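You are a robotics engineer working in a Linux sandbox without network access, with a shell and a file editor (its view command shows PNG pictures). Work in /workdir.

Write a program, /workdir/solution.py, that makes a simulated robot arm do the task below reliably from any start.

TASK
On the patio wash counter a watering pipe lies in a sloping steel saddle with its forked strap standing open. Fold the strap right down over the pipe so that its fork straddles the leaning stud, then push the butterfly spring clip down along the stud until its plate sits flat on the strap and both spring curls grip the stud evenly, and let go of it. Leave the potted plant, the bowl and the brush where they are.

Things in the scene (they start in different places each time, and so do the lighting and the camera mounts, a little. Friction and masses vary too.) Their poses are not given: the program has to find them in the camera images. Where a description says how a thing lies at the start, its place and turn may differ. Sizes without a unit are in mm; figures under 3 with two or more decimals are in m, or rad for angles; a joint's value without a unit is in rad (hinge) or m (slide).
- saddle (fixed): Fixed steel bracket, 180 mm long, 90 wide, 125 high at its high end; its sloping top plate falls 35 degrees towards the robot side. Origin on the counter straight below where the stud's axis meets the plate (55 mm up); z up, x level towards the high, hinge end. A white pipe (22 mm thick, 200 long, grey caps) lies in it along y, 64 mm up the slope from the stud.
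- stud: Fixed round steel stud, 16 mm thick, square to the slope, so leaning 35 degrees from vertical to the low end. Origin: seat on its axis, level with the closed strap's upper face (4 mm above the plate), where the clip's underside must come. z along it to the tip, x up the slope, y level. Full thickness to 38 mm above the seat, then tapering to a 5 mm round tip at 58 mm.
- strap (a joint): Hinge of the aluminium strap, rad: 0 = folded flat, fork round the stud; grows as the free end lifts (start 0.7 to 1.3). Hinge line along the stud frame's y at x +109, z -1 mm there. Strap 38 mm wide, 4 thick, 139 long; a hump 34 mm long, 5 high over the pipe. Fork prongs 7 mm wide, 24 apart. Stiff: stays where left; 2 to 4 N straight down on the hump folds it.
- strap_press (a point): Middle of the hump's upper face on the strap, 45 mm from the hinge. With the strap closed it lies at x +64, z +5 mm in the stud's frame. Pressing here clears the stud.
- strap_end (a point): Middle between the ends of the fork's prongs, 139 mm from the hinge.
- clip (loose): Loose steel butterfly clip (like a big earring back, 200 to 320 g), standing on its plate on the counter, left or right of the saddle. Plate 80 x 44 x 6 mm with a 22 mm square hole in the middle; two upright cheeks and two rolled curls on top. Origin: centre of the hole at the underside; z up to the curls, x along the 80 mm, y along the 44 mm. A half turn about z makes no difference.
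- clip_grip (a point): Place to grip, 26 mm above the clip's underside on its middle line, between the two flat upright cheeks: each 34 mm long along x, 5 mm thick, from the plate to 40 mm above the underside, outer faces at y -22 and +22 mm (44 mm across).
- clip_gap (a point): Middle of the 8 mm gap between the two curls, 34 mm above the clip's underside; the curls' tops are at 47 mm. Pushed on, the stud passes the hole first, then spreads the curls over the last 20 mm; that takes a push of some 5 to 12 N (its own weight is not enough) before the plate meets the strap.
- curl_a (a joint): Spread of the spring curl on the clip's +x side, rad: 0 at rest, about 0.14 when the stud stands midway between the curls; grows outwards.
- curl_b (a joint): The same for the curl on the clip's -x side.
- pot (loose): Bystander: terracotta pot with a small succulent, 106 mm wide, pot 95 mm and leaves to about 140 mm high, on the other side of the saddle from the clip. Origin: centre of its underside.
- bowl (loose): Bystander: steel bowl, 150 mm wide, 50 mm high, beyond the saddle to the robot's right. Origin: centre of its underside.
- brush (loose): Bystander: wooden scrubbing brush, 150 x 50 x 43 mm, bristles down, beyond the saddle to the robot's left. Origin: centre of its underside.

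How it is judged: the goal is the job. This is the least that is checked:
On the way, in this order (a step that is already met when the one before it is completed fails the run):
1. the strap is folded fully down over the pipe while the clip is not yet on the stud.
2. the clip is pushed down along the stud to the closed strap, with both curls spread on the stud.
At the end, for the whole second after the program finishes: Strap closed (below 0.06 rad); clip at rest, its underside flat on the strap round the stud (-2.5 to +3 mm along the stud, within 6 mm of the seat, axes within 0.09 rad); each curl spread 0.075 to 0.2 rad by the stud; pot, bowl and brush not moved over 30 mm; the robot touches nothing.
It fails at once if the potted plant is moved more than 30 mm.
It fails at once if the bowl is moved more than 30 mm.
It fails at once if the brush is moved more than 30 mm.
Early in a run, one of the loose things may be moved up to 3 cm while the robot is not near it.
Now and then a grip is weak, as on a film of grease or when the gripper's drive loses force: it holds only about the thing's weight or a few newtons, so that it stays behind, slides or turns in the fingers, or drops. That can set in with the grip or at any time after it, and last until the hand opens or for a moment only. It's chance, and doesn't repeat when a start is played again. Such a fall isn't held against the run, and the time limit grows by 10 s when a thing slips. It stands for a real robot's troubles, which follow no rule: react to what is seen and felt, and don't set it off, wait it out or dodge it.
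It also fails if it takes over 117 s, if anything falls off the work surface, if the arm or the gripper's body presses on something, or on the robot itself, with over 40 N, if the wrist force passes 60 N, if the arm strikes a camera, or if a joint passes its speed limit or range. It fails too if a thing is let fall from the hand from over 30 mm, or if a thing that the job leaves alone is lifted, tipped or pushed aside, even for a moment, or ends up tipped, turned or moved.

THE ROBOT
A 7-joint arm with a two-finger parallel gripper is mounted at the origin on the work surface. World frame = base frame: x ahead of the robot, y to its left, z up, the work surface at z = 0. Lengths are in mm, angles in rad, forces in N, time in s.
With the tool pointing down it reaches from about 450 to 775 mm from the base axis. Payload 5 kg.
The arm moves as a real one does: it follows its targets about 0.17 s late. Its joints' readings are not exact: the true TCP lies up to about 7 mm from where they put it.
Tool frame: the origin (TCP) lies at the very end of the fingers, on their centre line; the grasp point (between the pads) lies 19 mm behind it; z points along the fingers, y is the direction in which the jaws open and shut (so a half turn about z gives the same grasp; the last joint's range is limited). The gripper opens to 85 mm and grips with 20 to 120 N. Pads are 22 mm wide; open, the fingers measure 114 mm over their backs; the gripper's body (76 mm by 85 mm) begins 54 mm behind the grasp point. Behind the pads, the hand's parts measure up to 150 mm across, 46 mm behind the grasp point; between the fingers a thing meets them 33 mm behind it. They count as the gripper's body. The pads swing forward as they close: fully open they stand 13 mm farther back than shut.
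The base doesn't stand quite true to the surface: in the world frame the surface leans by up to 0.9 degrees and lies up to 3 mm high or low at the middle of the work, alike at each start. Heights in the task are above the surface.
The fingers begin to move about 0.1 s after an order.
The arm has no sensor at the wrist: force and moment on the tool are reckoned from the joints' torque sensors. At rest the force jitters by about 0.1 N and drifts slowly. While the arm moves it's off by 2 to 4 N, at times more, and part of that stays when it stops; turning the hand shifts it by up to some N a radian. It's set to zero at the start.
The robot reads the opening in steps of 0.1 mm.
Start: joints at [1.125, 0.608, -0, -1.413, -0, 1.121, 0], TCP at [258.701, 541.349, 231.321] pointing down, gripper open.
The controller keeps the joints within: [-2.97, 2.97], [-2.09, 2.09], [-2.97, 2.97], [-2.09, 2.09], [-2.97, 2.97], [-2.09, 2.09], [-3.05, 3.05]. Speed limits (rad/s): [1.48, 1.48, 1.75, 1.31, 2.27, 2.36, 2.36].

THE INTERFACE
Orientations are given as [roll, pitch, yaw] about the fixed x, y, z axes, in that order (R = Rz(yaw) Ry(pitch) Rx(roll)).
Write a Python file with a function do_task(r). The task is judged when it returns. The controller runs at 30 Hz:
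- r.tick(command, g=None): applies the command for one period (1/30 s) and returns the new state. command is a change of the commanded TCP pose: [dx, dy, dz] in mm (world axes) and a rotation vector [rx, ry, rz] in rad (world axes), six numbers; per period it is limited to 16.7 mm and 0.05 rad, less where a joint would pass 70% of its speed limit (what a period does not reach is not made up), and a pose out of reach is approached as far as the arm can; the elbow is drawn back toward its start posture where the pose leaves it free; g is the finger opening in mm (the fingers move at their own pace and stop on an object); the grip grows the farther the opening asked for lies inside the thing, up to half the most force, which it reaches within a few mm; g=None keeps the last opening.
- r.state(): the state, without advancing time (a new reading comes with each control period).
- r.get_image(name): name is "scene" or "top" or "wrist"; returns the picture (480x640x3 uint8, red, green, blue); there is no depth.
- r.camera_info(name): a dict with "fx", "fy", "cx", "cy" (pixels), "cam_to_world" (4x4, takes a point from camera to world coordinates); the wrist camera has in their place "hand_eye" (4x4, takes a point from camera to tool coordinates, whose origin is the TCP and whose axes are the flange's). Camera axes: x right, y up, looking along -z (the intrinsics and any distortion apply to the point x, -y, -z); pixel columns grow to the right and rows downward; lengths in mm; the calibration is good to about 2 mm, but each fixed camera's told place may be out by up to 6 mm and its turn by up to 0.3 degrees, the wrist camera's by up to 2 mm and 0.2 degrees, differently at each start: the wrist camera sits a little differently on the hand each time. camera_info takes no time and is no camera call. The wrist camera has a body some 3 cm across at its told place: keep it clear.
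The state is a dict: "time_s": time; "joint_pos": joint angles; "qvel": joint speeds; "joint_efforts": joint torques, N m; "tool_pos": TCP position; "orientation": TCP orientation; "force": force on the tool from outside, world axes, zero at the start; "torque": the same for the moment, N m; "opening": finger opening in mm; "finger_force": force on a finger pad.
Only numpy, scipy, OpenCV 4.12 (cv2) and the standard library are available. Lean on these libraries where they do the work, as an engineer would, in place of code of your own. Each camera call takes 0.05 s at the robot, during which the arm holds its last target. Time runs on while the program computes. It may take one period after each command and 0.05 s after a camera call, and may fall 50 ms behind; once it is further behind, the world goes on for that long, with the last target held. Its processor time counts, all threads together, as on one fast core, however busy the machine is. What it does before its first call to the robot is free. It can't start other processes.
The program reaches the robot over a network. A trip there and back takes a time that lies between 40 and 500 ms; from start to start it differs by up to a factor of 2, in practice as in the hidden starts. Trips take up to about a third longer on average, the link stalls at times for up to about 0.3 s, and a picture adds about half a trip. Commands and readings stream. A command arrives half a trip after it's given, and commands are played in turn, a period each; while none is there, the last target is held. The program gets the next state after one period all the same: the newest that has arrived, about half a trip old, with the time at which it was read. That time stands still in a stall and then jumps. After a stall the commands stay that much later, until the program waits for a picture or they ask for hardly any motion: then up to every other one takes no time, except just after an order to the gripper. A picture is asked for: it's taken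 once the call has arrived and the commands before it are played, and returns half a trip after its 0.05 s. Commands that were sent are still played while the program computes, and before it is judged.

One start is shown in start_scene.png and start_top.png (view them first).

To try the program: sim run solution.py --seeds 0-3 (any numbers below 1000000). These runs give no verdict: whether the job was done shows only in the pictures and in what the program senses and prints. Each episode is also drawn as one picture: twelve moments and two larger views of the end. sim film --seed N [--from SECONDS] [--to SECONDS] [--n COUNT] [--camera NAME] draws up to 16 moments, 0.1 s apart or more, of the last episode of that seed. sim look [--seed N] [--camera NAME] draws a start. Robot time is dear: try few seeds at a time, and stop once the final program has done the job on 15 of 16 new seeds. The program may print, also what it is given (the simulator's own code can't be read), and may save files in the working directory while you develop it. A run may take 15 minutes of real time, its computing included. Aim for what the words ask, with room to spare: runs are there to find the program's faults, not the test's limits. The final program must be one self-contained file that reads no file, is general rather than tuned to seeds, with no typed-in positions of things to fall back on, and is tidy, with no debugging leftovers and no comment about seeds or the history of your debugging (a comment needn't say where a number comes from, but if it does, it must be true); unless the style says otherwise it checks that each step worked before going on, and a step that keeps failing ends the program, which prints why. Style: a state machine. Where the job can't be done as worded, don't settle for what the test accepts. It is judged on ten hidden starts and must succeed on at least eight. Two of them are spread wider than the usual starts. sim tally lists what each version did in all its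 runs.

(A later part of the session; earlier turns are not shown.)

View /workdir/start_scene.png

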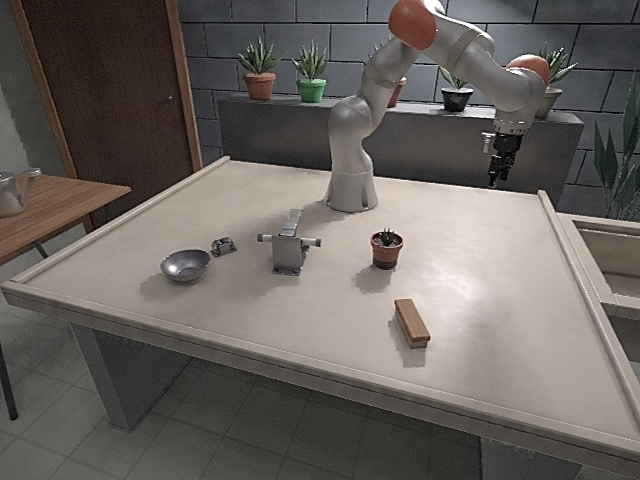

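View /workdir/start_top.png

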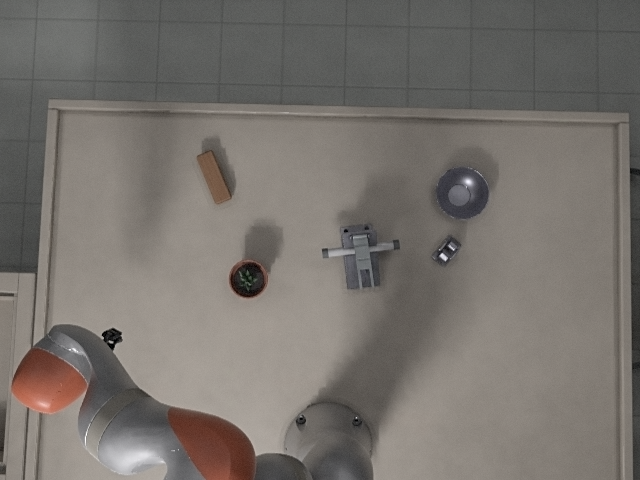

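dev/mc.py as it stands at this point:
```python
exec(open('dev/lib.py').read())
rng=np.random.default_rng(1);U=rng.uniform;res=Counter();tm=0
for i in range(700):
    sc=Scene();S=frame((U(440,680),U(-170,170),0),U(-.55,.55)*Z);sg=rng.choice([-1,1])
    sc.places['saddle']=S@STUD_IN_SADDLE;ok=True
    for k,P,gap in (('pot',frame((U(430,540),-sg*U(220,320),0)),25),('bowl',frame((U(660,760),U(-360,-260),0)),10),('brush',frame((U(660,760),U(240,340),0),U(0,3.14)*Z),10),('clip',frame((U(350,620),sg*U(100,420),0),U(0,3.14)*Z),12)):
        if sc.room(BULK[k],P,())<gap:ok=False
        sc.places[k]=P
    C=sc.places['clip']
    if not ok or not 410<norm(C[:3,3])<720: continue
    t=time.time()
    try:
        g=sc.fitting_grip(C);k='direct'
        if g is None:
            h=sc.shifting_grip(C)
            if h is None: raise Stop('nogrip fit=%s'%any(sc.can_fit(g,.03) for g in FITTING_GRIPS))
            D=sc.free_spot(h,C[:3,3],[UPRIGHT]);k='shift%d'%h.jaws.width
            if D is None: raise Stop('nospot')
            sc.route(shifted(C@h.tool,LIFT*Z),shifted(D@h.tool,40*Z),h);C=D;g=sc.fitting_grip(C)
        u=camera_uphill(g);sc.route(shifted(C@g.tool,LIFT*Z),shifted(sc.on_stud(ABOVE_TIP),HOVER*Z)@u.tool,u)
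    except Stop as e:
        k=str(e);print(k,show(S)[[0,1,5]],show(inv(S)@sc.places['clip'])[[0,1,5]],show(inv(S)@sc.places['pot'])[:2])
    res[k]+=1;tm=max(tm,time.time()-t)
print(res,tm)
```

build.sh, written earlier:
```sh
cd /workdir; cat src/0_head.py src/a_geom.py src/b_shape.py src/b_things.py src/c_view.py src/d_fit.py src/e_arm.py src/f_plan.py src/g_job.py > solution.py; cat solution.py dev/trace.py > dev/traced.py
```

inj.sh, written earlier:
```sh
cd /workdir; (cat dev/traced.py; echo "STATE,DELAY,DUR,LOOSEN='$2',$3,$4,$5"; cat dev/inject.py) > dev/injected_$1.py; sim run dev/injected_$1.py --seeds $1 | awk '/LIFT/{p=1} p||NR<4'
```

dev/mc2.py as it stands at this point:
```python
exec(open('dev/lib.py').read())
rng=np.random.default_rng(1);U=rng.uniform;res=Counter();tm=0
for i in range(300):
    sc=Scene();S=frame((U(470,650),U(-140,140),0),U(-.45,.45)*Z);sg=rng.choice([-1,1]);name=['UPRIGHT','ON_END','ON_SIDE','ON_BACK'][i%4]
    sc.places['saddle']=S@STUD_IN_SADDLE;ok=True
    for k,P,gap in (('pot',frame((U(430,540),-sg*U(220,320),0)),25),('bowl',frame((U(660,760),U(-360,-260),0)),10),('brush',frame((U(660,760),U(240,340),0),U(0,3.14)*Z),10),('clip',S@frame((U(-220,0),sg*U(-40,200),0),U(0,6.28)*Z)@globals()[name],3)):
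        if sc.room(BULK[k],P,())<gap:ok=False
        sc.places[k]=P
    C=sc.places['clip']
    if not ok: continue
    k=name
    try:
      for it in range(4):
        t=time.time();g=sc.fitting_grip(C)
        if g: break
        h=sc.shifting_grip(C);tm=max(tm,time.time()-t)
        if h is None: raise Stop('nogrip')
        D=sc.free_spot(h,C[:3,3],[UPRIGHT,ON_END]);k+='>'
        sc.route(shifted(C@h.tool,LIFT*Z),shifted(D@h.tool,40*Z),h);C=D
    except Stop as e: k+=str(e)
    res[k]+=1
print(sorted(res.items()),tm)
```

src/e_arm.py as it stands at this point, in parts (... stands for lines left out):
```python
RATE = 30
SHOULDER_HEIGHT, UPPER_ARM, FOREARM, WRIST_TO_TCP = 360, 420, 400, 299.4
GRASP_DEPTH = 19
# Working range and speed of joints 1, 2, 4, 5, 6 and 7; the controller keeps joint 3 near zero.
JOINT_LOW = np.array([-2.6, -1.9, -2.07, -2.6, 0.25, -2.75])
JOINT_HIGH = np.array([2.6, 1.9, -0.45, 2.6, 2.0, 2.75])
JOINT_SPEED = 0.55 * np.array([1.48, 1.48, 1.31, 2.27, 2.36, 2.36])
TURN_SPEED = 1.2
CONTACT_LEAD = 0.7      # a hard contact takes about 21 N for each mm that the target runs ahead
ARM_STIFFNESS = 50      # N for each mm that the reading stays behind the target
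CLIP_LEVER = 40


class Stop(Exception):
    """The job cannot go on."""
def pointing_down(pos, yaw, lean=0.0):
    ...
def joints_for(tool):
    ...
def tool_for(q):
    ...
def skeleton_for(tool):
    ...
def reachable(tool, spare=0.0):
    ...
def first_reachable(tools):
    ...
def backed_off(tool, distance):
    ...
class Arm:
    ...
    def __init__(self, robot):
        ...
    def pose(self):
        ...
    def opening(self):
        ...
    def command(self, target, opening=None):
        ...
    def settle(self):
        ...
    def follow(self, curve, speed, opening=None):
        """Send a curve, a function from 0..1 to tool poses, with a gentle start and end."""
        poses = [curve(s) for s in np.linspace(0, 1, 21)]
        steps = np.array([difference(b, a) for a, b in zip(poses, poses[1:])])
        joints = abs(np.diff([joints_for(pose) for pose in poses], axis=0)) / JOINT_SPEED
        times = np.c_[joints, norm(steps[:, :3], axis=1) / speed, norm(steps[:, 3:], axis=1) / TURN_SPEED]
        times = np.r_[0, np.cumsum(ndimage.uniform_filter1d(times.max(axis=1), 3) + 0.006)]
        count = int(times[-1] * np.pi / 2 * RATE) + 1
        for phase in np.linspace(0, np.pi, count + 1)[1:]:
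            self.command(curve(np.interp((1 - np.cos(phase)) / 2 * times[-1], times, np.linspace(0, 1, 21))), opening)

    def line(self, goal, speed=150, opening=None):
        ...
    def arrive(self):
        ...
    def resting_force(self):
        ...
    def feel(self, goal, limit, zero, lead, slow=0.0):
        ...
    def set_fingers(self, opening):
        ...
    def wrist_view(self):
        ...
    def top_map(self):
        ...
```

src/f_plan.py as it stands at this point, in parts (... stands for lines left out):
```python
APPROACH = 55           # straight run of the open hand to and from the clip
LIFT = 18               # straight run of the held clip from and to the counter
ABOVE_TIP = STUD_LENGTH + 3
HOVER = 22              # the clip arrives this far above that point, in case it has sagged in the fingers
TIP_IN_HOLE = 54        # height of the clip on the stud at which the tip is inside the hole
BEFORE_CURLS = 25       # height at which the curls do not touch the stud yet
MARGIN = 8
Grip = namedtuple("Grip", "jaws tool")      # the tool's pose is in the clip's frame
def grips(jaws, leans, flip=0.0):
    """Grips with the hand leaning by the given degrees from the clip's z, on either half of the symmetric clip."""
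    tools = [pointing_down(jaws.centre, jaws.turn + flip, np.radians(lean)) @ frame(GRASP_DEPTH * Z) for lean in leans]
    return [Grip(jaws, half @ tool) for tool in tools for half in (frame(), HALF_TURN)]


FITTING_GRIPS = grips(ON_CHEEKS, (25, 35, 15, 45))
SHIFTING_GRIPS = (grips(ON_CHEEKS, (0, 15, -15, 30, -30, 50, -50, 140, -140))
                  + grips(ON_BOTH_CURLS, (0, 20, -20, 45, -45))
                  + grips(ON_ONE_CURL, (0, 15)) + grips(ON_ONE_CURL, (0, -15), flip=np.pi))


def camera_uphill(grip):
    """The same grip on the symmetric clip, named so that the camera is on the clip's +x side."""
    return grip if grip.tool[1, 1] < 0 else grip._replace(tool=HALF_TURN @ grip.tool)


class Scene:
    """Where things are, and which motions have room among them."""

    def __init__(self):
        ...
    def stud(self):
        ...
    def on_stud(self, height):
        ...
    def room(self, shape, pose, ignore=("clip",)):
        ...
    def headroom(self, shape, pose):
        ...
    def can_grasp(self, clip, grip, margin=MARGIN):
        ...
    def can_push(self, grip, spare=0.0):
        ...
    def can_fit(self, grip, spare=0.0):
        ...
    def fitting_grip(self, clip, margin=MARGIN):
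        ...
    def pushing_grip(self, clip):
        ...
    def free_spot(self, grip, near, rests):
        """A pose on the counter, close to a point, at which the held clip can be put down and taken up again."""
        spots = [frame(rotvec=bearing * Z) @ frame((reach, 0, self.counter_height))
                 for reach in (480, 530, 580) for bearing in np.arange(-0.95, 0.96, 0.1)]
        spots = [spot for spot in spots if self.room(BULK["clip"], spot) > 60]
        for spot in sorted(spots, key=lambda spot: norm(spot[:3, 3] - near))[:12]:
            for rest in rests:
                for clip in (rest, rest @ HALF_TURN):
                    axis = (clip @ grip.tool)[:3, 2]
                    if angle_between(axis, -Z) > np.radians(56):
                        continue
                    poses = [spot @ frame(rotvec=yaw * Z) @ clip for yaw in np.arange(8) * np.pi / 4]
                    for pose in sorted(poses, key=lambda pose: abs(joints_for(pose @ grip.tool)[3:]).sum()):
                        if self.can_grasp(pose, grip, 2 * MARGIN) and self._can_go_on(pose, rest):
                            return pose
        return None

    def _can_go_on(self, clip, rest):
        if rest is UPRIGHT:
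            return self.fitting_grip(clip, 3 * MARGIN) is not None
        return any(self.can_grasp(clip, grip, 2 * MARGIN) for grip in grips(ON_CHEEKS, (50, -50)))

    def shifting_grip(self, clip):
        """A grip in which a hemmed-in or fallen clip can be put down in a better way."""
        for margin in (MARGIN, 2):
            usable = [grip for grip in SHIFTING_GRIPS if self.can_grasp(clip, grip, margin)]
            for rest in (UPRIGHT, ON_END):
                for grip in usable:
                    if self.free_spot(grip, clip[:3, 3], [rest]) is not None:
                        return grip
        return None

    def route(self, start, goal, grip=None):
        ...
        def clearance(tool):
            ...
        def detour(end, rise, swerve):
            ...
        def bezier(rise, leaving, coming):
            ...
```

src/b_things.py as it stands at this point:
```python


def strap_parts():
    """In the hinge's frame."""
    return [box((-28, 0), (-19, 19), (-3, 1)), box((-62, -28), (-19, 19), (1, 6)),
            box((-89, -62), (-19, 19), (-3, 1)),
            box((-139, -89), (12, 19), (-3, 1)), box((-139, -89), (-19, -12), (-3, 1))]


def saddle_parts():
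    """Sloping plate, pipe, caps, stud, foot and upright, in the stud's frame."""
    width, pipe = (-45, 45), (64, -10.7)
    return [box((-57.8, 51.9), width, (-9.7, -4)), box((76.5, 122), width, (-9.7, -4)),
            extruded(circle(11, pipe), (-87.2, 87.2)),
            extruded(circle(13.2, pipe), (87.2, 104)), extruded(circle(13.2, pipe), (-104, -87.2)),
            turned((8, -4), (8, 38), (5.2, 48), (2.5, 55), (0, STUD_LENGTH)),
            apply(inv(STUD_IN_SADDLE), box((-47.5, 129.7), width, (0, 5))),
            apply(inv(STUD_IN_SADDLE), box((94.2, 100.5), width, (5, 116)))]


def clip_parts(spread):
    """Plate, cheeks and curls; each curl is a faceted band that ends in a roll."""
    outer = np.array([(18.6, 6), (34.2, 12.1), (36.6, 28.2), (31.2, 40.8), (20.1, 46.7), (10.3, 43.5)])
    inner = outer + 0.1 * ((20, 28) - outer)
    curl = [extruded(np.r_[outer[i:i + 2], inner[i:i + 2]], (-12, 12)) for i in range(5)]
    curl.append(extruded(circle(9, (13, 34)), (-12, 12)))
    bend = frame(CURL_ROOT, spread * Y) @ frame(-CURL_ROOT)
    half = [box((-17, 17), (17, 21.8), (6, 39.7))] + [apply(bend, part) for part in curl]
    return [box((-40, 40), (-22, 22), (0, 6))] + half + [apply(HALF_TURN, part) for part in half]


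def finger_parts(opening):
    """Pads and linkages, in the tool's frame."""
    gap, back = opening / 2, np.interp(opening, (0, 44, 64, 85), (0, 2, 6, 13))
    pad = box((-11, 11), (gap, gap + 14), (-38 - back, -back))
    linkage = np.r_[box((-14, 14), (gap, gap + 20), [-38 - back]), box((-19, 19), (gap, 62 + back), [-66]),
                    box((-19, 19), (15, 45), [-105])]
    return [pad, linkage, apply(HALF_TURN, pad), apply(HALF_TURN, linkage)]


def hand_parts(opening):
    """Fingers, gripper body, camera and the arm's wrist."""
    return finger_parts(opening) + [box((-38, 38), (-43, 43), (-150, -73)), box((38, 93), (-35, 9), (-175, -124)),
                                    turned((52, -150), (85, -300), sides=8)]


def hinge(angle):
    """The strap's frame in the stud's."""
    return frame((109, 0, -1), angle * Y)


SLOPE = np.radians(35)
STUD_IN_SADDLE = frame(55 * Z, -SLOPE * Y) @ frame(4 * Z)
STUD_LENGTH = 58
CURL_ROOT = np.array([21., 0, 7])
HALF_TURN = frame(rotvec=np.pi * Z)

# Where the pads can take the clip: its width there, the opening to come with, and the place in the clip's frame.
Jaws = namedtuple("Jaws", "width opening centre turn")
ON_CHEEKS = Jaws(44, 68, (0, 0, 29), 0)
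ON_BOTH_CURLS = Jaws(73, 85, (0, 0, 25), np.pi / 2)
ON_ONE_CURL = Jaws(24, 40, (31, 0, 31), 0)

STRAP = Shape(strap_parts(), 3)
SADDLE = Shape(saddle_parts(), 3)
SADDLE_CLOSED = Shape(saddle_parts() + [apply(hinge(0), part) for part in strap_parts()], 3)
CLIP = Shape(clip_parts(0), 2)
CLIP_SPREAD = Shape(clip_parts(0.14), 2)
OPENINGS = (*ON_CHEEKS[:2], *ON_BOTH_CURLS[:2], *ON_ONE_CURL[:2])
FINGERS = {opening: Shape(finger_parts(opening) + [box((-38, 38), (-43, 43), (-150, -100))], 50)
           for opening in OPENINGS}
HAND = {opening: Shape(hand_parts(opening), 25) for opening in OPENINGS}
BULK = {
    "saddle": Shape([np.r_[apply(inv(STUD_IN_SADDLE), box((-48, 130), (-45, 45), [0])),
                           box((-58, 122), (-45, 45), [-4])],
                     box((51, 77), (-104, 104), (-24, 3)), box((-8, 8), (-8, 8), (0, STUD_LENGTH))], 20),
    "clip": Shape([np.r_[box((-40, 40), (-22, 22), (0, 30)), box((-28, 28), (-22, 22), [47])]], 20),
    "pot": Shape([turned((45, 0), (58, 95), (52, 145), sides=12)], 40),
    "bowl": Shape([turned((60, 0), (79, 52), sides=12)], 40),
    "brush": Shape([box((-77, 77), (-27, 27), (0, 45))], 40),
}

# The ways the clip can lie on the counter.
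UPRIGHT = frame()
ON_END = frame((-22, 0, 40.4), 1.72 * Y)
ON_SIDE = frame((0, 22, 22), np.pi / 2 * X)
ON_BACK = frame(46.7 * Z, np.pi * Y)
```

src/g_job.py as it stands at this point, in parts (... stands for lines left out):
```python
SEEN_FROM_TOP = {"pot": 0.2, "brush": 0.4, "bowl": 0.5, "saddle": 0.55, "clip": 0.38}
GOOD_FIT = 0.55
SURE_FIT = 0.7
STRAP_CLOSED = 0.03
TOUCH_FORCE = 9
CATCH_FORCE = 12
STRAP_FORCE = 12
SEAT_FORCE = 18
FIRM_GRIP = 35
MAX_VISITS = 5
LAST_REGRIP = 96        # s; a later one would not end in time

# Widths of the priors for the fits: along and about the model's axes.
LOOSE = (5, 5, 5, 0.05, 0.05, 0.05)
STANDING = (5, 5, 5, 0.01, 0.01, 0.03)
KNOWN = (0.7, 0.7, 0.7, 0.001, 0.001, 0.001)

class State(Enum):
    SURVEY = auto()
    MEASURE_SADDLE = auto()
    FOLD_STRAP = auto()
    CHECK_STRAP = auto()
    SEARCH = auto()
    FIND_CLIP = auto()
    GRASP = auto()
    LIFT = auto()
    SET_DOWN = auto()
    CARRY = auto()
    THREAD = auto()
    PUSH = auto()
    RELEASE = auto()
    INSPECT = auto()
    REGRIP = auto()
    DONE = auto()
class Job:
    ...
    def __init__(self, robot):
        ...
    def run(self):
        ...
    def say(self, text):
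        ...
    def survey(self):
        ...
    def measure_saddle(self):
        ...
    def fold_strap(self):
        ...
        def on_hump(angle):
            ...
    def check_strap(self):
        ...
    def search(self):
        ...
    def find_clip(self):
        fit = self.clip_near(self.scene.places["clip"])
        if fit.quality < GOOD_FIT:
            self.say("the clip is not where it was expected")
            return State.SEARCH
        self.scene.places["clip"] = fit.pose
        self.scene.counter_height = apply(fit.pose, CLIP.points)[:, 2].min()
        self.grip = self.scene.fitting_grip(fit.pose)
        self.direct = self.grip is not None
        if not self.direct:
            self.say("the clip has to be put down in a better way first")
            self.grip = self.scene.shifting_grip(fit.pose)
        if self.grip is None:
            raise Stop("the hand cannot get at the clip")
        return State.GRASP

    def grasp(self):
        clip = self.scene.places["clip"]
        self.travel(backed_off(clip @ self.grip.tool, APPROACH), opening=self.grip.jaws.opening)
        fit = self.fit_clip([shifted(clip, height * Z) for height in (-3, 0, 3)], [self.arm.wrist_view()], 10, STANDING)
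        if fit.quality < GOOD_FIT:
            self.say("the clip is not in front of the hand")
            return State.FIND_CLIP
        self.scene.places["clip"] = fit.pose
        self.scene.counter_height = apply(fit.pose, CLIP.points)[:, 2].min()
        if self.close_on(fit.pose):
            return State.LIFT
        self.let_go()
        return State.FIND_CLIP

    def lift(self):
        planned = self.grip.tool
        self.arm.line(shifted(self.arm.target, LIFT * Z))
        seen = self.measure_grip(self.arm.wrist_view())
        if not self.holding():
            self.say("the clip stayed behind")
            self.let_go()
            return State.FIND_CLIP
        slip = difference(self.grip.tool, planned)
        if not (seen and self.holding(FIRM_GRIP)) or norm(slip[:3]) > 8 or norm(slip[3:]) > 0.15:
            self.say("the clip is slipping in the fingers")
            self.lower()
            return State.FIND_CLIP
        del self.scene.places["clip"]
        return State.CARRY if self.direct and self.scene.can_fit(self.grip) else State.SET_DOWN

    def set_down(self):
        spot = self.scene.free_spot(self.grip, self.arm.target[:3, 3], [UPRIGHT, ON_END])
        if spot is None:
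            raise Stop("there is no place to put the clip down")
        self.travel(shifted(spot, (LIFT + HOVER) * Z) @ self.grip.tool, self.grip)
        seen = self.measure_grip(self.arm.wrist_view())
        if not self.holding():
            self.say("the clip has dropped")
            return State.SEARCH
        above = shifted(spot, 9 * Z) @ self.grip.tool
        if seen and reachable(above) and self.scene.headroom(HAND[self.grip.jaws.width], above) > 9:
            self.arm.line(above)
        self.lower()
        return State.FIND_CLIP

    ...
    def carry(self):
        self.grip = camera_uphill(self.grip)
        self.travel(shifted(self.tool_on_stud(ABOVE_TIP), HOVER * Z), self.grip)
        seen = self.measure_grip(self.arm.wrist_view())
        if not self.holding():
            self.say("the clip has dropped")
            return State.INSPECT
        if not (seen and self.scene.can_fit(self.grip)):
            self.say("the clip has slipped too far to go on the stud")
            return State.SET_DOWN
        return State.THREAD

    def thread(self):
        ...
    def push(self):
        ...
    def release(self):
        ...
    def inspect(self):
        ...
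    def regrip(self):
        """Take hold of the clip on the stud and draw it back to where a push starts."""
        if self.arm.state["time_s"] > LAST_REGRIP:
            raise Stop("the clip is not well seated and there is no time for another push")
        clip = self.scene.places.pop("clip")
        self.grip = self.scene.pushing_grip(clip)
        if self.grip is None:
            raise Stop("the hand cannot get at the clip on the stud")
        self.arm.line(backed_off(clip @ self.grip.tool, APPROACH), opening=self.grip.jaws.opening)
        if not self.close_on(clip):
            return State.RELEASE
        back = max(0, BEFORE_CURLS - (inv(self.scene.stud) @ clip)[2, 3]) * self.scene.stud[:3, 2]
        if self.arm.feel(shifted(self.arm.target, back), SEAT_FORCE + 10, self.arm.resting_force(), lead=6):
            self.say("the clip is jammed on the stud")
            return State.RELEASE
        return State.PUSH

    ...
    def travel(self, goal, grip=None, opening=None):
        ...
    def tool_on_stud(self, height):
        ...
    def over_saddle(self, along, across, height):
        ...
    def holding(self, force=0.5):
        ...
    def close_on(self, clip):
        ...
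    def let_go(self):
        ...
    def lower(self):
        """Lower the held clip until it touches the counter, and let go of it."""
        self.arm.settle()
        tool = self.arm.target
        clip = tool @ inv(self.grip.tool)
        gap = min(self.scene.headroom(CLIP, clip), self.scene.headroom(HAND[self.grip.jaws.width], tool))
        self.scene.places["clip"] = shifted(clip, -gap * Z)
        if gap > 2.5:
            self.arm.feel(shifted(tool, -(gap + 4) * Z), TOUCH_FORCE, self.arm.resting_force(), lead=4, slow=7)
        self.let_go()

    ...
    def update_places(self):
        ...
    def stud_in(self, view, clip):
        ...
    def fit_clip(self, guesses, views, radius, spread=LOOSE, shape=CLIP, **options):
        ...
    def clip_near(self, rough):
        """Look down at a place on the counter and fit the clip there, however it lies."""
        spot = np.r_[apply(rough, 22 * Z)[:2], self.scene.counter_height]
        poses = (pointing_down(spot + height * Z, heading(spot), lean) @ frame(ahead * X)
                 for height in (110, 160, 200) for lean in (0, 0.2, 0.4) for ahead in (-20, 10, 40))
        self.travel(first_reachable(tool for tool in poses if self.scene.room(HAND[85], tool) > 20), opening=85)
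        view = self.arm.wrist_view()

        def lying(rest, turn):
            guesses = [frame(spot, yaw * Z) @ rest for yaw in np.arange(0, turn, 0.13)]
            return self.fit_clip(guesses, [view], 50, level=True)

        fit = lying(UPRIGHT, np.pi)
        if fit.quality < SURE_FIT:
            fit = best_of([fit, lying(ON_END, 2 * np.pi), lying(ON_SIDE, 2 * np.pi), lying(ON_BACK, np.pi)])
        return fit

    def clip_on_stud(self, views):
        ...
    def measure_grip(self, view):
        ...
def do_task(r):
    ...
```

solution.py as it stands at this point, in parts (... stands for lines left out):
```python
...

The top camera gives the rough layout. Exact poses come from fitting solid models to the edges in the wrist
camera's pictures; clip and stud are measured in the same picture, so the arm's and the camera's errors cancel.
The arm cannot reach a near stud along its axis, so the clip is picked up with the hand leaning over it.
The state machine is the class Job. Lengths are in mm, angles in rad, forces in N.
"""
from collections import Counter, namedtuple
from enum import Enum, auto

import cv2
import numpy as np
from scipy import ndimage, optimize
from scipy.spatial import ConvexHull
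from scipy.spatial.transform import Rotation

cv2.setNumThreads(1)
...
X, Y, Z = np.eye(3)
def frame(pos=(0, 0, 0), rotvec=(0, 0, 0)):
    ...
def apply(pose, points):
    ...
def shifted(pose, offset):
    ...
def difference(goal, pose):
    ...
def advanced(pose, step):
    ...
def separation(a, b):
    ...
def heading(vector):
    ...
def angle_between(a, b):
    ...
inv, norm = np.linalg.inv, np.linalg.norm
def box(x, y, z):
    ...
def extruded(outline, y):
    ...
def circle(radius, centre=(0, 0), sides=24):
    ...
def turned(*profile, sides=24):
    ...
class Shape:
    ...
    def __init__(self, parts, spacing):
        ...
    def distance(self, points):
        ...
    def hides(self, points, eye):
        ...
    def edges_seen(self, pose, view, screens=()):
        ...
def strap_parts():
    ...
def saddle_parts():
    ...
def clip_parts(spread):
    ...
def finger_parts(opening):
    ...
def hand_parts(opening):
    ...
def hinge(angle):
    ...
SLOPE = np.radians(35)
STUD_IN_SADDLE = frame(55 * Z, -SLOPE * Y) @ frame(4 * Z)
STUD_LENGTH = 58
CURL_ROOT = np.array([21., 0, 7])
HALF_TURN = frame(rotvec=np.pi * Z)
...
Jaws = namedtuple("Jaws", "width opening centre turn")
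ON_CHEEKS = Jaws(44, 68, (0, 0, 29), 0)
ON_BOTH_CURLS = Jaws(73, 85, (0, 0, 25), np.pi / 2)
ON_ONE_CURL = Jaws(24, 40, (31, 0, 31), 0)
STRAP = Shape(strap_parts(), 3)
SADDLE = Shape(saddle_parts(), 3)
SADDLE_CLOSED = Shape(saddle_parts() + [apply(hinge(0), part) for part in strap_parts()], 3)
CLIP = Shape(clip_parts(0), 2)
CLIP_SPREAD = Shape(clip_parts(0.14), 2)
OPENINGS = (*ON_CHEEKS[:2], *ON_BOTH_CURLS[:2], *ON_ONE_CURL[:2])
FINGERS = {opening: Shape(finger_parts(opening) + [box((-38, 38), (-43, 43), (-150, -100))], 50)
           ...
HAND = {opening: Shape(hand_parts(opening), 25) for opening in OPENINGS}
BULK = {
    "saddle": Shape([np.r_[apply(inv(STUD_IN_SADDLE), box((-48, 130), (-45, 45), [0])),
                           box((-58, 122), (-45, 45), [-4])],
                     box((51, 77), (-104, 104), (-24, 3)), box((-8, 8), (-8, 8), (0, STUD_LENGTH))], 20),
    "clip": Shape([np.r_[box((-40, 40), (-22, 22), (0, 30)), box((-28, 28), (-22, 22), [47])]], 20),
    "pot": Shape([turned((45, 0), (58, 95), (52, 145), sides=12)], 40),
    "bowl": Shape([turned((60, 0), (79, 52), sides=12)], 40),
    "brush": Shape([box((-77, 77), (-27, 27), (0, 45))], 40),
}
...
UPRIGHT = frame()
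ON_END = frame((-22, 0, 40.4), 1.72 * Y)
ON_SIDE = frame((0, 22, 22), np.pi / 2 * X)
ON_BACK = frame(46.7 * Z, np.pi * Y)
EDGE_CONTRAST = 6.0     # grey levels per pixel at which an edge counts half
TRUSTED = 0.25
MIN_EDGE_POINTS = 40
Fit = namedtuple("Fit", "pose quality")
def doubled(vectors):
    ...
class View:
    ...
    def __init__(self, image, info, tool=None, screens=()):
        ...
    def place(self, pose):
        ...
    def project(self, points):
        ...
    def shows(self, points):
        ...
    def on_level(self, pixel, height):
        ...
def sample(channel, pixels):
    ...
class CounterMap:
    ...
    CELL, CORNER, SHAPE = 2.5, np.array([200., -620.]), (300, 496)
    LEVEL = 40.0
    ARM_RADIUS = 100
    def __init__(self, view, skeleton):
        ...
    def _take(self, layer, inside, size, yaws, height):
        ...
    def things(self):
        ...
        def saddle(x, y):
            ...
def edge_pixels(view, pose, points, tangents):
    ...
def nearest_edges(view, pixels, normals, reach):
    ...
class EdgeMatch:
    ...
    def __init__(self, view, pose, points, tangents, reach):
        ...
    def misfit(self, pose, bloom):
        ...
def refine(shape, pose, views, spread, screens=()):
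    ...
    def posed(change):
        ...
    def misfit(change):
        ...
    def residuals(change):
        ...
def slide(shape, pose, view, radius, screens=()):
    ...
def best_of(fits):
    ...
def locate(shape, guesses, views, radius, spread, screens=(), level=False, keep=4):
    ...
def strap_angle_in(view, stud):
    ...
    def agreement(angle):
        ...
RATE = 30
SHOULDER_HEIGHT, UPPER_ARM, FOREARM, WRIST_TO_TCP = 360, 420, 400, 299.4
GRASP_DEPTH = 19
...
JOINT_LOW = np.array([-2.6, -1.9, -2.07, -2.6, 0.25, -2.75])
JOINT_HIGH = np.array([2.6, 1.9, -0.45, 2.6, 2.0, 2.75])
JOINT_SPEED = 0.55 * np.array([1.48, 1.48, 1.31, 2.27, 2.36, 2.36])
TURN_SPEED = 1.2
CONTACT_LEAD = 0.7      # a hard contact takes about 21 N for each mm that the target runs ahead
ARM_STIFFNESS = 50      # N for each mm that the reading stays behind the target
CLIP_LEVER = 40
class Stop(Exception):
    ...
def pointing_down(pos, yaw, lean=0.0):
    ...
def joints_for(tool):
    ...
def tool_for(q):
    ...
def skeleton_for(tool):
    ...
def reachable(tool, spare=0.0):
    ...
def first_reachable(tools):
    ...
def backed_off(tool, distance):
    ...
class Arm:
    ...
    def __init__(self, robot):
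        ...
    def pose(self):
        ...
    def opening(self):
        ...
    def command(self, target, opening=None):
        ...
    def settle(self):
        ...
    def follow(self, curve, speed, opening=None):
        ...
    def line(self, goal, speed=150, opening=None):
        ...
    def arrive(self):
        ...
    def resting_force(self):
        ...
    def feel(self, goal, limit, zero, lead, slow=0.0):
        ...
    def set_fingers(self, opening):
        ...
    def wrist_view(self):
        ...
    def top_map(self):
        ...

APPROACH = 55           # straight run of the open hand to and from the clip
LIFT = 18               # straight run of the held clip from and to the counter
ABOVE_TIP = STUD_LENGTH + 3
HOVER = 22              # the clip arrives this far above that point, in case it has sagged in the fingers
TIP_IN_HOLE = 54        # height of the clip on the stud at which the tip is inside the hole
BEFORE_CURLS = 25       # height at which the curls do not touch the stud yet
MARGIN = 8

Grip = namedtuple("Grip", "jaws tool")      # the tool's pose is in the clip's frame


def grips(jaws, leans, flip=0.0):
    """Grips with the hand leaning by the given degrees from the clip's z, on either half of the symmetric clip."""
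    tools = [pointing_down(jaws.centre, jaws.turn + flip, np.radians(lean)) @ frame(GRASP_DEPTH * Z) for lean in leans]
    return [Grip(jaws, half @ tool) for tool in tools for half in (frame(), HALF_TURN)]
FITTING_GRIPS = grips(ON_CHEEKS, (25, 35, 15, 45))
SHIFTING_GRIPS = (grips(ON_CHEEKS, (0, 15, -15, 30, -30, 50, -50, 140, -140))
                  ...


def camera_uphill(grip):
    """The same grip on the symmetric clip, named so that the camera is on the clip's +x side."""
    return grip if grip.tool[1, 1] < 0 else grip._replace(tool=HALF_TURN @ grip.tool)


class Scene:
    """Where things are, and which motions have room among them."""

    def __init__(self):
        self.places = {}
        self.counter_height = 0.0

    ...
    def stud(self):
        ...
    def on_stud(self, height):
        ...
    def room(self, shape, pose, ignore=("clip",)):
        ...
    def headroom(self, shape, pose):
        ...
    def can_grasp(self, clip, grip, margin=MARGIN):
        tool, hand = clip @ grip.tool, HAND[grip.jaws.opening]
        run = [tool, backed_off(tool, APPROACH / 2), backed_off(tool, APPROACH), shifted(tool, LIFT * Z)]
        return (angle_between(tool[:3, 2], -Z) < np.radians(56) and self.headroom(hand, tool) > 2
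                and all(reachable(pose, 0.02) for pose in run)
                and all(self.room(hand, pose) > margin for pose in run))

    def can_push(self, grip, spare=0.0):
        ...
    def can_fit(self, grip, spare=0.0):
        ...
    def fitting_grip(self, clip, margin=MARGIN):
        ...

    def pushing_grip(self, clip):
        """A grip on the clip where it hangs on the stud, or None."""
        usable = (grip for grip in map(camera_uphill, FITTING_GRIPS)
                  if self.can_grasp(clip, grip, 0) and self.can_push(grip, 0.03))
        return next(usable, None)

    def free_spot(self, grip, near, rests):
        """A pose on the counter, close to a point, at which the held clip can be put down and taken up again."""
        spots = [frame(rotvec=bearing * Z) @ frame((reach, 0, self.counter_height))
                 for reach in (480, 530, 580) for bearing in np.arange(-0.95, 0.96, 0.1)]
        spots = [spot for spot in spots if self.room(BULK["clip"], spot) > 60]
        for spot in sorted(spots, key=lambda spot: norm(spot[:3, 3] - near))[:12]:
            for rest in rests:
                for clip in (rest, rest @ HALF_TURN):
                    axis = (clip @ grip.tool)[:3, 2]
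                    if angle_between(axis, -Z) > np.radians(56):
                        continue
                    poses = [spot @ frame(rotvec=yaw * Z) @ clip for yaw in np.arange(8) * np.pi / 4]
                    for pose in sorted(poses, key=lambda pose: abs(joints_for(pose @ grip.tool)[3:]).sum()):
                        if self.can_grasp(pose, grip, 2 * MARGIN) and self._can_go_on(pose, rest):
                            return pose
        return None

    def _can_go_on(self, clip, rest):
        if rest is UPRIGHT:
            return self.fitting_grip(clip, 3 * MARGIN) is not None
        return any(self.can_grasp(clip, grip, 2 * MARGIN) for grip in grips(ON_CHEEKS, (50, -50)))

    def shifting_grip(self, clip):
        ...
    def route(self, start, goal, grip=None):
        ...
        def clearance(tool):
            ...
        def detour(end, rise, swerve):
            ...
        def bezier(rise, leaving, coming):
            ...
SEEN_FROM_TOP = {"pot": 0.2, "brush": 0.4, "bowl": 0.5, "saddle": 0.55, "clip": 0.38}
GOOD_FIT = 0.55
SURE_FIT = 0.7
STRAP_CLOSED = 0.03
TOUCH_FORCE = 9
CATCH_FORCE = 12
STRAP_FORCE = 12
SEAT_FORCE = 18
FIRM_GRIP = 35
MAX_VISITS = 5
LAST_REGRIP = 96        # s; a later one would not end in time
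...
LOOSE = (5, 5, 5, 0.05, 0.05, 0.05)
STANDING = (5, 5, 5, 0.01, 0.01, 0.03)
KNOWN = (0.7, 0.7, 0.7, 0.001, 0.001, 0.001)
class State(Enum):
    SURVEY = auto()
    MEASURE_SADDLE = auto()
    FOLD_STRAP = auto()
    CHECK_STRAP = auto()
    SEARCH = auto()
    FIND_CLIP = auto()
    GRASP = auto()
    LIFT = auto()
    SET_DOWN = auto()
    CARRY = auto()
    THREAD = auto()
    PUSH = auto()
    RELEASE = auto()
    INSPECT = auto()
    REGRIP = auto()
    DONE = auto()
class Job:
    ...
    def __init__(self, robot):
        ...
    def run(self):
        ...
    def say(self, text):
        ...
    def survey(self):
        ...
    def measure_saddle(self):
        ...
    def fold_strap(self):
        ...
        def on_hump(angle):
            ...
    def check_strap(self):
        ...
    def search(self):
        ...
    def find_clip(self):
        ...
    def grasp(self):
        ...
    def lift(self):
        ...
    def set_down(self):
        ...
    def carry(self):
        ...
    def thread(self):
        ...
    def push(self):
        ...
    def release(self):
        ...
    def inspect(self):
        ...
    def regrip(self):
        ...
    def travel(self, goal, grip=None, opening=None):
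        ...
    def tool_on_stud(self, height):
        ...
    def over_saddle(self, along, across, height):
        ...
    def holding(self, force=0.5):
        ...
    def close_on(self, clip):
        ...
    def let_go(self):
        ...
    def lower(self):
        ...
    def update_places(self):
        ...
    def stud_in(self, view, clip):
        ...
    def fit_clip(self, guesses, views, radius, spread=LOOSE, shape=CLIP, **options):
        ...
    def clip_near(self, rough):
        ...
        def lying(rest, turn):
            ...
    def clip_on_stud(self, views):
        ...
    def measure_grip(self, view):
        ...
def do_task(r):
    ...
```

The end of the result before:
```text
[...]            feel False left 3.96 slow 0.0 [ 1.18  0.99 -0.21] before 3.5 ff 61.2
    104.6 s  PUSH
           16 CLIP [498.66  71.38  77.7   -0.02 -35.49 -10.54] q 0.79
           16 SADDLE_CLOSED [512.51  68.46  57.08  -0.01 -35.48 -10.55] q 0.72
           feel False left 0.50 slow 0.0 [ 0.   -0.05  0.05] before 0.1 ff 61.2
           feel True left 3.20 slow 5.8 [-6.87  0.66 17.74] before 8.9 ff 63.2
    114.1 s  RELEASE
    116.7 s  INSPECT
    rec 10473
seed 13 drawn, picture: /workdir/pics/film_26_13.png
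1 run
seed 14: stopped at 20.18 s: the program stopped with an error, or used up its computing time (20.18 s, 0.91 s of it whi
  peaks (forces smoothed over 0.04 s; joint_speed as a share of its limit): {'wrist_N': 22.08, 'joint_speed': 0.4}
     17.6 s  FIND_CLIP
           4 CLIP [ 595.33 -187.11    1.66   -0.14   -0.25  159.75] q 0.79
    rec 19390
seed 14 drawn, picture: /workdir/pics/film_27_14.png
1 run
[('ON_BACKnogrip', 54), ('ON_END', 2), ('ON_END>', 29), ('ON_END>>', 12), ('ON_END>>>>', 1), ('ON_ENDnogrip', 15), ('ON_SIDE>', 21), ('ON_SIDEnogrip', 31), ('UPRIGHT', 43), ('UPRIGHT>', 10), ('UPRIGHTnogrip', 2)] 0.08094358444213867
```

```bash
cd /workdir; python3 - <<'E'
exec(open('dev/lib.py').read())
d=pickle.load(open('data/rec19390.pkl','rb'));sc=Scene();sc.places=d['views'][4][4];C=d['fits'][-1][2];sc.counter_height=1.5
print('own plan ok:',sc.fitting_grip(C) is not None)
Scene._can_go_on=lambda *a:True
print('harness grips:',sum(sc.can_grasp(C,g) and sc.free_spot(g,C[:3,3],[ON_END]) is not None for g in SHIFTING_GRIPS))
print(show(ON_END),apply(ON_END,CLIP.points)[:,2].min(),[round(np.degrees(angle_between((ON_END@g.tool)[:3,2],-Z))) for g in grips(ON_CHEEKS,(50,-50))],[round(sc.headroom(HAND[68],C@g.tool),1) for g in grips(ON_CHEEKS,(50,-50))],[joints_for(C@g.tool) for g in grips(ON_CHEEKS,(50,-50))])
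E
python3 - <<'E'
exec(open('dev/sub.py').read())
between('src/e_arm.py','        poses = [curve(s) for s','    def line(','''        stations = np.linspace(0, 1, 21)
        poses = [curve(s) for s in stations]
        steps = np.array([difference(b, a) for a, b in zip(poses, poses[1:])])
        joints = abs(np.diff([joints_for(pose) for pose in poses], axis=0)) / JOINT_SPEED
        times = np.c_[joints, norm(steps[:, :3], axis=1) / speed, norm(steps[:, 3:], axis=1) / TURN_SPEED]
        times = np.r_[0, np.cumsum(ndimage.uniform_filter1d(times.max(axis=1), 3) + 0.003)]
        progress = np.cumsum(np.convolve(np.ones(int(times[-1] * RATE) + 1), np.hanning(RAMP_TICKS)[1:-1]))
        for s in np.interp(progress / progress[-1] * times[-1], times, stations):
            self.command(curve(s), opening)

''')
sub('src/e_arm.py',('TURN_SPEED = 1.2\n','TURN_SPEED = 1.25\nRAMP_TICKS = 14\n'))
between('src/f_plan.py','SHIFTING_GRIPS =','\n\ndef camera_uphill','''# For each way of lying, the grips that turn the clip a quarter towards standing.
RIGHTING_GRIPS = {
    "on end": grips(ON_CHEEKS, (50, -50)),
    "on side": grips(ON_BOTH_CURLS, (45, -45)),
    "on back": grips(PAST_PLATE, [140]) + grips(PAST_PLATE, [-140], flip=np.pi),
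}
SHIFTING_GRIPS = (grips(ON_CHEEKS, (0, 15, -15, 30, -30)) + grips(ON_BOTH_CURLS, (0, 20, -20))
                  + sum(RIGHTING_GRIPS.values(), [])
                  + grips(ON_BOTH_CURLS, (90, -90, 120, -120))
                  + grips(ON_ONE_CURL, (0, 15, 80)) + grips(ON_ONE_CURL, (0, -15, -80), flip=np.pi))
''')
sub('src/f_plan.py',('for clip in (rest, rest @ HALF_TURN):','for clip in (RESTS[rest], RESTS[rest] @ HALF_TURN):'),('rest is UPRIGHT','rest == "upright"'),('for grip in grips(ON_CHEEKS, (50, -50)))','for grip in RIGHTING_GRIPS[rest])'),('for rest in (UPRIGHT, ON_END):','for rest in RESTS:'))
between('src/b_things.py','UPRIGHT = frame()',None,'''RESTS = {
    "upright": frame(),
    "on end": frame((-22, 0, 40.4), 1.72 * Y),
    "on side": frame((0, 22, 22), np.pi / 2 * X),
    "on back": frame(46.7 * Z, np.pi * Y),
}
''')
sub('src/b_things.py',('ON_BOTH_CURLS = Jaws','PAST_PLATE = Jaws(44, 68, (10, 0, 11), 0)\nON_BOTH_CURLS = Jaws'))
sub('src/g_job.py',('[UPRIGHT, ON_END])','RESTS)'),('@ rest for yaw','@ RESTS[rest] for yaw'),('lying(UPRIGHT','lying("upright"'),('lying(ON_END','lying("on end"'),('lying(ON_SIDE','lying("on side"'),('lying(ON_BACK','lying("on back"'),
('    GRASP = auto()','    CHOOSE_GRIP = auto()\n    GRASP = auto()'),
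('''        self.scene.places["clip"] = fit.pose
        self.scene.counter_height = apply(fit.pose, CLIP.points)[:, 2].min()
''','''        self.scene.lay_clip(fit.pose)
'''),
('''        self.grip = self.scene.fitting_grip(fit.pose)
''','''        return State.CHOOSE_GRIP

    def choose_grip(self):
        clip = self.scene.places["clip"]
        self.grip = self.scene.fitting_grip(clip)
'''),('shifting_grip(fit.pose)','shifting_grip(clip)'),
('''        if seen and reachable(above) and self.scene.headroom(HAND[self.grip.jaws.width], above) > 9:
            self.arm.line(above)
        self.lower()
        return State.FIND_CLIP''','''        square = seen and reachable(above) and self.scene.headroom(HAND[self.grip.jaws.width], above) > 9
        if square:
            self.arm.line(above)
        self.lower()
        return State.CHOOSE_GRIP if square else State.FIND_CLIP'''),
('''            self.say("the clip has dropped")
            return State.INSPECT''','''            self.say("the clip has dropped")
            return State.SEARCH'''),
('''        if self.arm.state["time_s"] > LAST_REGRIP:
            raise Stop("the clip is not well seated and there is no time for another push")
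''',''),
('''        self.let_go()
        return State.INSPECT''','''        self.let_go()
        if self.arm.state["time_s"] > LAST_INSPECTION:
            raise Stop("there is no time left to inspect the clip and push it again")
        return State.INSPECT'''),
('LAST_REGRIP = 96        # s; a later one would not end in time','LAST_INSPECTION = 100   # s'),
('lead=4, slow=7)','lead=4, slow=8)'))
sub('src/f_plan.py',('''    def room(''','''    def lay_clip(self, pose):
        self.places["clip"] = pose
        self.counter_height = apply(pose, CLIP.points)[:, 2].min()

    def room('''))
sub('dev/mc2.py',("['UPRIGHT','ON_END','ON_SIDE','ON_BACK']","list(RESTS)"),('globals()[name]','RESTS[name]'),('[UPRIGHT,ON_END]','RESTS'))
sub('dev/mc.py',('[UPRIGHT]','["upright"]'))
sub('dev/tip.py',('find_clip','choose_grip'))
E
sh build.sh; python3 dev/mc2.py; python3 dev/mc.py;  (cat dev/traced.py; echo "REST='on end'"; cat dev/tip.py) > dev/tipped_6.py; sim run dev/tipped_6.py --seeds 6 | cut -c1-140
```

```text
own plan ok: True
harness grips: 0
[-22.     0.    40.4  180.    81.45 180.  ] -0.04749484181623842 [149, 49, 49, 149] [np.float64(13.1), np.float64(13.1), np.float64(13.1), np.float64(13.1)] [array([-0.28,  0.95, -2.02, -3.06,  0.69, -0.02]), array([-0.32,  1.75, -0.  ,  0.04,  2.27,  0.05]), array([-0.32,  1.75, -0.  ,  0.04,  2.27, -3.1 ]), array([-0.28,  0.95, -2.02, -3.06,  0.69,  3.13])]
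[('on back>', 19), ('on back>>', 4), ('on back>>>>', 17), ('on backnogrip', 14), ('on end', 2), ('on end>', 26), ('on end>>', 12), ('on end>>>>', 12), ('on endnogrip', 7), ('on side>', 16), ('on side>>', 22), ('on side>>>>', 6), ('on sidenogrip', 8), ('upright', 43), ('upright>', 10), ('uprightnogrip', 2)] 0.07734465599060059
Counter({'direct': 434, 'shift44': 21, 'shift73': 18, 'shift24': 2}) 0.1421983242034912
seed 6: stopped at 18.81 s: the program stopped with an error, or used up its computing time (18.81 s, 0.94 s of it while the program comput
  peaks (forces smoothed over 0.04 s; joint_speed as a share of its limit): {'wrist_N': 21.79, 'joint_speed': 0.44}
  printed:
    Traceback (most recent call last):
      File "/workdir/dev/tipped_6.py", line 1222, in do_task
        try: j.run()
             ~~~~~^^
      File "/workdir/dev/tipped_6.py", line 852, in run
        state = getattr(self, state.name.lower())()
      File "/workdir/dev/tipped_6.py", line 1231, in _f
        self.grip=next(g for g in SHIFTING_GRIPS if self.scene.can_grasp(clip,g) and self.scene.free_spot(g,clip[:3,3],0) is not None)
                  ~~~~^^^^^^^^^^^^^^^^^^^^^^^^^^^^^^^^^^^^^^^^^^^^^^^^^^^^^^^^^^^^^^^^^^^^^^^^^^^^^^^^^^^^^^^^^^^^^^^^^^^^^^^^^^^^^^^^
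    StopIteration
      0.0 s  SURVEY
      0.0 s  MEASURE_SADDLE
           1 SADDLE [529.87  78.7   56.59   0.33 -34.51  -5.51] q 0.71
           1 SADDLE [529.73  78.62  55.98   0.17 -34.3   -5.44] q 0.79
      3.7 s  FOLD_STRAP
           feel True left 6.00 slow 9.5 [-9.01  0.48 11.23] before 3.7 ff 7.1
     13.1 s  CHECK_STRAP
           3 SADDLE [529.99  78.77  57.78  -0.03 -35.22  -5.21] q 0.83
     15.6 s  the strap is at 0.000 rad
           3 SADDLE_CLOSED [530.01  78.65  57.77   0.   -35.29  -5.25] q 0.83
     15.6 s  FIND_CLIP
           4 CLIP [ 442.94 -284.48    3.23    0.05   -0.    132.82] q 0.85
     18.6 s  CHOOSE_GRIP
    rec 32127
seed 6 drawn, picture: /workdir/pics/film_28_6.png
1 run
```

```bash
cd /workdir; python3 - <<'E'
exec(open('dev/sub.py').read())
between('src/f_plan.py','    def free_spot','    def _can_go_on','''    def free_spot(self, grip, near, rests):
        """A pose on the counter, close to a point, at which the held clip can be put down and taken up again.

        The rests are tried in the order given. None if there is no such pose.
        """
        spots = [frame(rotvec=bearing * Z) @ frame((reach, 0, self.counter_height))
                 for reach in (480, 530, 580) for bearing in np.arange(-0.95, 0.96, 0.1)]
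        spots = sorted((spot for spot in spots if self.room(BULK["clip"], spot) > 60),
                       key=lambda spot: norm(spot[:3, 3] - near))
        for rest, spot, half in product(rests, spots[:12], (frame(), HALF_TURN)):
            if points_downward(RESTS[rest] @ half @ grip.tool):
                poses = [spot @ frame(rotvec=yaw * Z) @ RESTS[rest] @ half for yaw in np.arange(8) * np.pi / 4]
                for pose in sorted(poses, key=lambda pose: abs(joints_for(pose @ grip.tool)[3:]).sum()):
                    if self.can_grasp(pose, grip, 2 * MARGIN) and self._can_go_on(pose, rest):
                        return pose
        return None

''')
sub('src/f_plan.py',('angle_between(tool[:3, 2], -Z) < np.radians(56) and','points_downward(tool) and'),('class Scene:','''def points_downward(tool):
    return angle_between(tool[:3, 2], -Z) < MAX_LEAN


class Scene:'''),('MARGIN = 8\n','MARGIN = 8\nMAX_LEAN = np.radians(56)\n'))
sub('src/0_head.py',('from enum import Enum, auto\n','from enum import Enum, auto\nfrom itertools import product\n'))
E
sh build.sh; wc -l solution.py; python3 dev/mc2.py; python3 - <<'E'
exec(open('dev/lib.py').read())
Scene._can_go_on=lambda *a:True
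for f in glob.glob('data/rec*.pkl'):
    d=pickle.load(open(f,'rb'));sc=Scene();sc.places=d['views'][4][4];C=[x for x in d['fits'] if x[0]==4][0][2];sc.lay_clip(C)
    print(f,show(C),sum(sc.can_grasp(C,g) and sc.free_spot(g,C[:3,3],['on end']) is not None for g in SHIFTING_GRIPS))
E
```

```text
1194 solution.py
[('on back>', 29), ('on back>>', 11), ('on backnogrip', 14), ('on end', 2), ('on end>', 31), ('on end>>', 19), ('on endnogrip', 7), ('on side>', 19), ('on side>>', 25), ('on sidenogrip', 8), ('upright', 43), ('upright>', 10), ('uprightnogrip', 2)] 0.07585024833679199
data/rec95027.pkl [385.76 189.31  -5.36  -0.41  -0.53  85.49] 1
data/rec83812.pkl [ 432.25 -188.32    0.98   -0.22    0.58   84.06] 3
data/rec3490.pkl [350.27 377.58  -5.44   0.24  -0.12 105.46] 3
data/rec1849.pkl [501.87 181.26  -5.23  -0.02   0.1   -1.96] 0
data/rec39735.pkl [ 555.19 -317.95    2.17    0.21    0.05  118.21] 1
data/rec32127.pkl [ 442.94 -284.48    3.23    0.05   -0.    132.82] 0
data/rec97816.pkl [583.4  380.12  -1.88   0.39  -0.37  79.53] 0
data/rec19390.pkl [ 595.33 -187.11    1.66   -0.14   -0.25  159.75] 0
data/rec21746.pkl [473.08 203.73  -0.45  -0.52  -0.44  62.34] 1
data/rec90317.pkl [401.64 340.28  -4.46   0.24   0.13   4.16] 1
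data/rec759.pkl [379.52 299.35  -2.33   0.77  -0.1  119.52] 4
data/rec64786.pkl [458.79 403.76  -6.7   -0.03   0.55 169.48] 2
data/rec31751.pkl [432.95 250.07  -3.52  -0.58   0.     5.26] 0
data/rec10473.pkl [493.16 371.53  -4.45   0.15  -0.16  87.68] 2
data/rec35033.pkl [ 471.94 -203.7    -0.76   -0.6     0.25   22.53] 1
data/rec6004.pkl [ 521.62 -245.97   -0.64   -1.14    0.39  112.9 ] 2
data/rec9999.pkl [459.04 334.27  -2.67  -0.01   0.04  39.35] 0
```

```bash
cd /workdir; wc -l src/*; (cat dev/traced.py; echo "REST='on end'"; cat dev/tip.py) > dev/tipped_5.py; sim run dev/tipped_5.py --seeds 5 | awk '/FIND_CLIP/{p=1} p||NR<3' | cut -c1-140; sh dev/inj.sh 15 thread 0.2 0.12 45.5;  sh dev/inj.sh 16 carry 1.0 0.1 45
```

```text
   11 src/0_head.py
   55 src/a_geom.py
   75 src/b_shape.py
   90 src/b_things.py
  108 src/c_view.py
  112 src/d_fit.py
  176 src/e_arm.py
  167 src/f_plan.py
  400 src/g_job.py
 1194 total
seed 5: ran (59.78 s, 3.82 s of it while the program computed)
  peaks (forces smoothed over 0.04 s; joint_speed as a share of its limit): {'wrist_N': 30.25, 'joint_speed': 0.51}
     14.0 s  FIND_CLIP
           4 CLIP [349.76 377.11  -5.52   1.28   0.42 105.69] q 0.69
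           4 CLIP [ 364.74  361.86   38.28 -178.74   83.35  -71.24] q 0.37
           4 CLIP [373.93 386.59  19.13  89.45   0.11 -75.47] q 0.36
           4 CLIP [359.03 374.72  40.79 177.88   1.09 -74.6 ] q 0.54
     16.8 s  CHOOSE_GRIP
     16.8 s  GRASP
           5 CLIP [347.9  374.16  -7.31   0.24   0.04 105.62] q 0.86
     23.5 s  LIFT
           6 CLIP [345.98 377.53   5.06  -0.23  -2.51 105.44] q 0.38
           6 CLIP [346.86 374.27  -7.25  -0.09  -0.28 105.44] q 0.83
     25.1 s  the clip is slipping in the fingers
     27.2 s  FIND_CLIP
           7 CLIP [349.45 377.06  -5.48   0.16  -0.12 105.57] q 0.72
     29.9 s  CHOOSE_GRIP
     29.9 s  GRASP
           8 CLIP [346.8  376.2   -6.1    0.09  -0.45 105.46] q 0.82
     35.2 s  LIFT
           9 CLIP [345.94 375.31  11.58   0.16  -0.34 105.25] q 0.79
     37.0 s  CARRY
           10 CLIP [541.5   41.35 127.66   0.44 -35.8   -9.87] q 0.84
     40.4 s  THREAD
           feel False left 0.96 slow 0.0 [-0.32 -0.38 -1.66] before 3.0 ff 61.2
           feel False left 3.88 slow 0.0 [-0.47 -0.04 -0.47] before 2.9 ff 61.2
     45.5 s  PUSH
           11 CLIP [562.2   37.81  75.97   0.04 -35.57  -9.53] q 0.77
           11 SADDLE_CLOSED [576.56  35.18  55.69   0.09 -35.61  -9.55] q 0.69
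           feel False left 0.33 slow 0.0 [-0.1   0.01 -0.02] before 0.1 ff 61.2
           feel True left 3.68 slow 5.8 [-11.24   0.45  16.02] before 11.1 ff 63.4
     51.8 s  RELEASE
     54.2 s  INSPECT
           12 SADDLE_CLOSED [576.31  35.23  55.67   0.09 -35.61  -9.56] q 0.85
           13 SADDLE_CLOSED [576.08  35.65  55.31   0.09 -35.58  -9.51] q 0.75
           12 CLIP_SPREAD [575.9   35.18  55.84  -0.29 -35.24  -8.98] q 0.70
     58.0 s  the clip is 0.5 mm above its seat, tilted 0.007 rad, with its gap -0.2, -0.1 mm off the stud
     58.0 s  done: the strap is closed and the clip is seated
    rec 3490
seed 5 drawn, picture: /workdir/pics/film_29_5.png
1 run
seed 15: stopped at 40.63 s: the force at the wrist passed 60 N (40.63 s, 1.41 s of it while the program computed)
  peaks (forces smoothed over 0.04 s; joint_speed as a share of its limit): {'wrist_N': 60.15, 'joint_speed': 0.36}
  printed:
     28.3 s  LIFT
           6 CLIP [462.1  249.17  14.66   0.37  -0.06  97.04] q 0.85
     30.4 s  CARRY
           7 CLIP [473.72 108.1  129.63   0.11 -35.34 -20.66] q 0.73
     34.2 s  THREAD
           feel False left 0.99 slow 0.0 [ 1.74 -2.39  3.23] before 4.4 ff 0.0
           feel True left 4.42 slow 0.0 [-7.79  1.1  16.42] before 18.2 ff 9.1
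     40.4 s  the clip caught on the stud
    rec 26949
seed 15 drawn, picture: /workdir/pics/film_30_15.png
1 run
seed 16: ran (68.19 s, 2.72 s of it while the program computed)
  peaks (forces smoothed over 0.04 s; joint_speed as a share of its limit): {'wrist_N': 30.44, 'joint_speed': 0.53}
  printed:
     24.5 s  LIFT
           6 CLIP [ 529.12 -326.63   19.39   -0.4    -0.33   24.78] q 0.81
     26.1 s  CARRY
           7 CLIP [541.23 -99.23 128.63   1.77 -34.68  -7.06] q 0.43
           7 CLIP [541.79 -98.18 111.4    3.23 -35.29  -7.36] q 0.77
     29.0 s  the clip has slipped too far to go on the stud
     29.0 s  SET_DOWN
           8 CLIP [ 477.59 -230.79   41.38   -0.35   -0.44  -25.41] q 0.79
           feel True left 4.06 slow 8.0 [-2.2   0.79 14.04] before 1.4 ff 63.9
     39.3 s  CHOOSE_GRIP
     39.3 s  GRASP
           9 CLIP [ 477.57 -230.78    1.06    0.18   -0.78  -25.98] q 0.82
     43.4 s  LIFT
           10 CLIP [ 478.28 -229.34   19.25   -0.23   -0.8   -26.27] q 0.84
     45.3 s  CARRY
           11 CLIP [537.78 -99.3  130.7    0.22 -35.18  -6.8 ] q 0.84
     47.9 s  THREAD
           feel False left 0.94 slow 0.0 [-3.63  0.7  -1.53] before 4.5 ff 61.1
           feel False left 4.01 slow 0.0 [-2.18  0.47 -0.45] before 3.9 ff 61.1
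     53.0 s  PUSH
           12 CLIP [ 558.46 -102.1    79.61   -0.36  -35.12   -6.47] q 0.81
           12 SADDLE_CLOSED [ 572.52 -103.92   59.01   -0.29  -35.19   -6.44] q 0.71
           feel False left 0.30 slow 0.0 [-0.23 -0.05  0.08] before 0.2 ff 61.1
           feel True left 2.89 slow 5.8 [-10.54  -0.56  16.67] before 7.4 ff 63.6
     60.3 s  RELEASE
     62.7 s  INSPECT
           13 SADDLE_CLOSED [ 572.56 -103.92   58.94   -0.28  -35.21   -6.45] q 0.81
           14 SADDLE_CLOSED [ 572.67 -104.77   58.87   -0.27  -35.18   -6.45] q 0.85
           13 CLIP_SPREAD [ 572.8  -103.86   60.11   -0.28  -36.03   -6.49] q 0.73
     66.4 s  the clip is 0.7 mm above its seat, tilted 0.015 rad, with its gap 0.4, 0.1 mm off the stud
     66.4 s  done: the strap is closed and the clip is seated
    rec 60933
seed 16 drawn, picture: /workdir/pics/film_31_16.png
1 run
```

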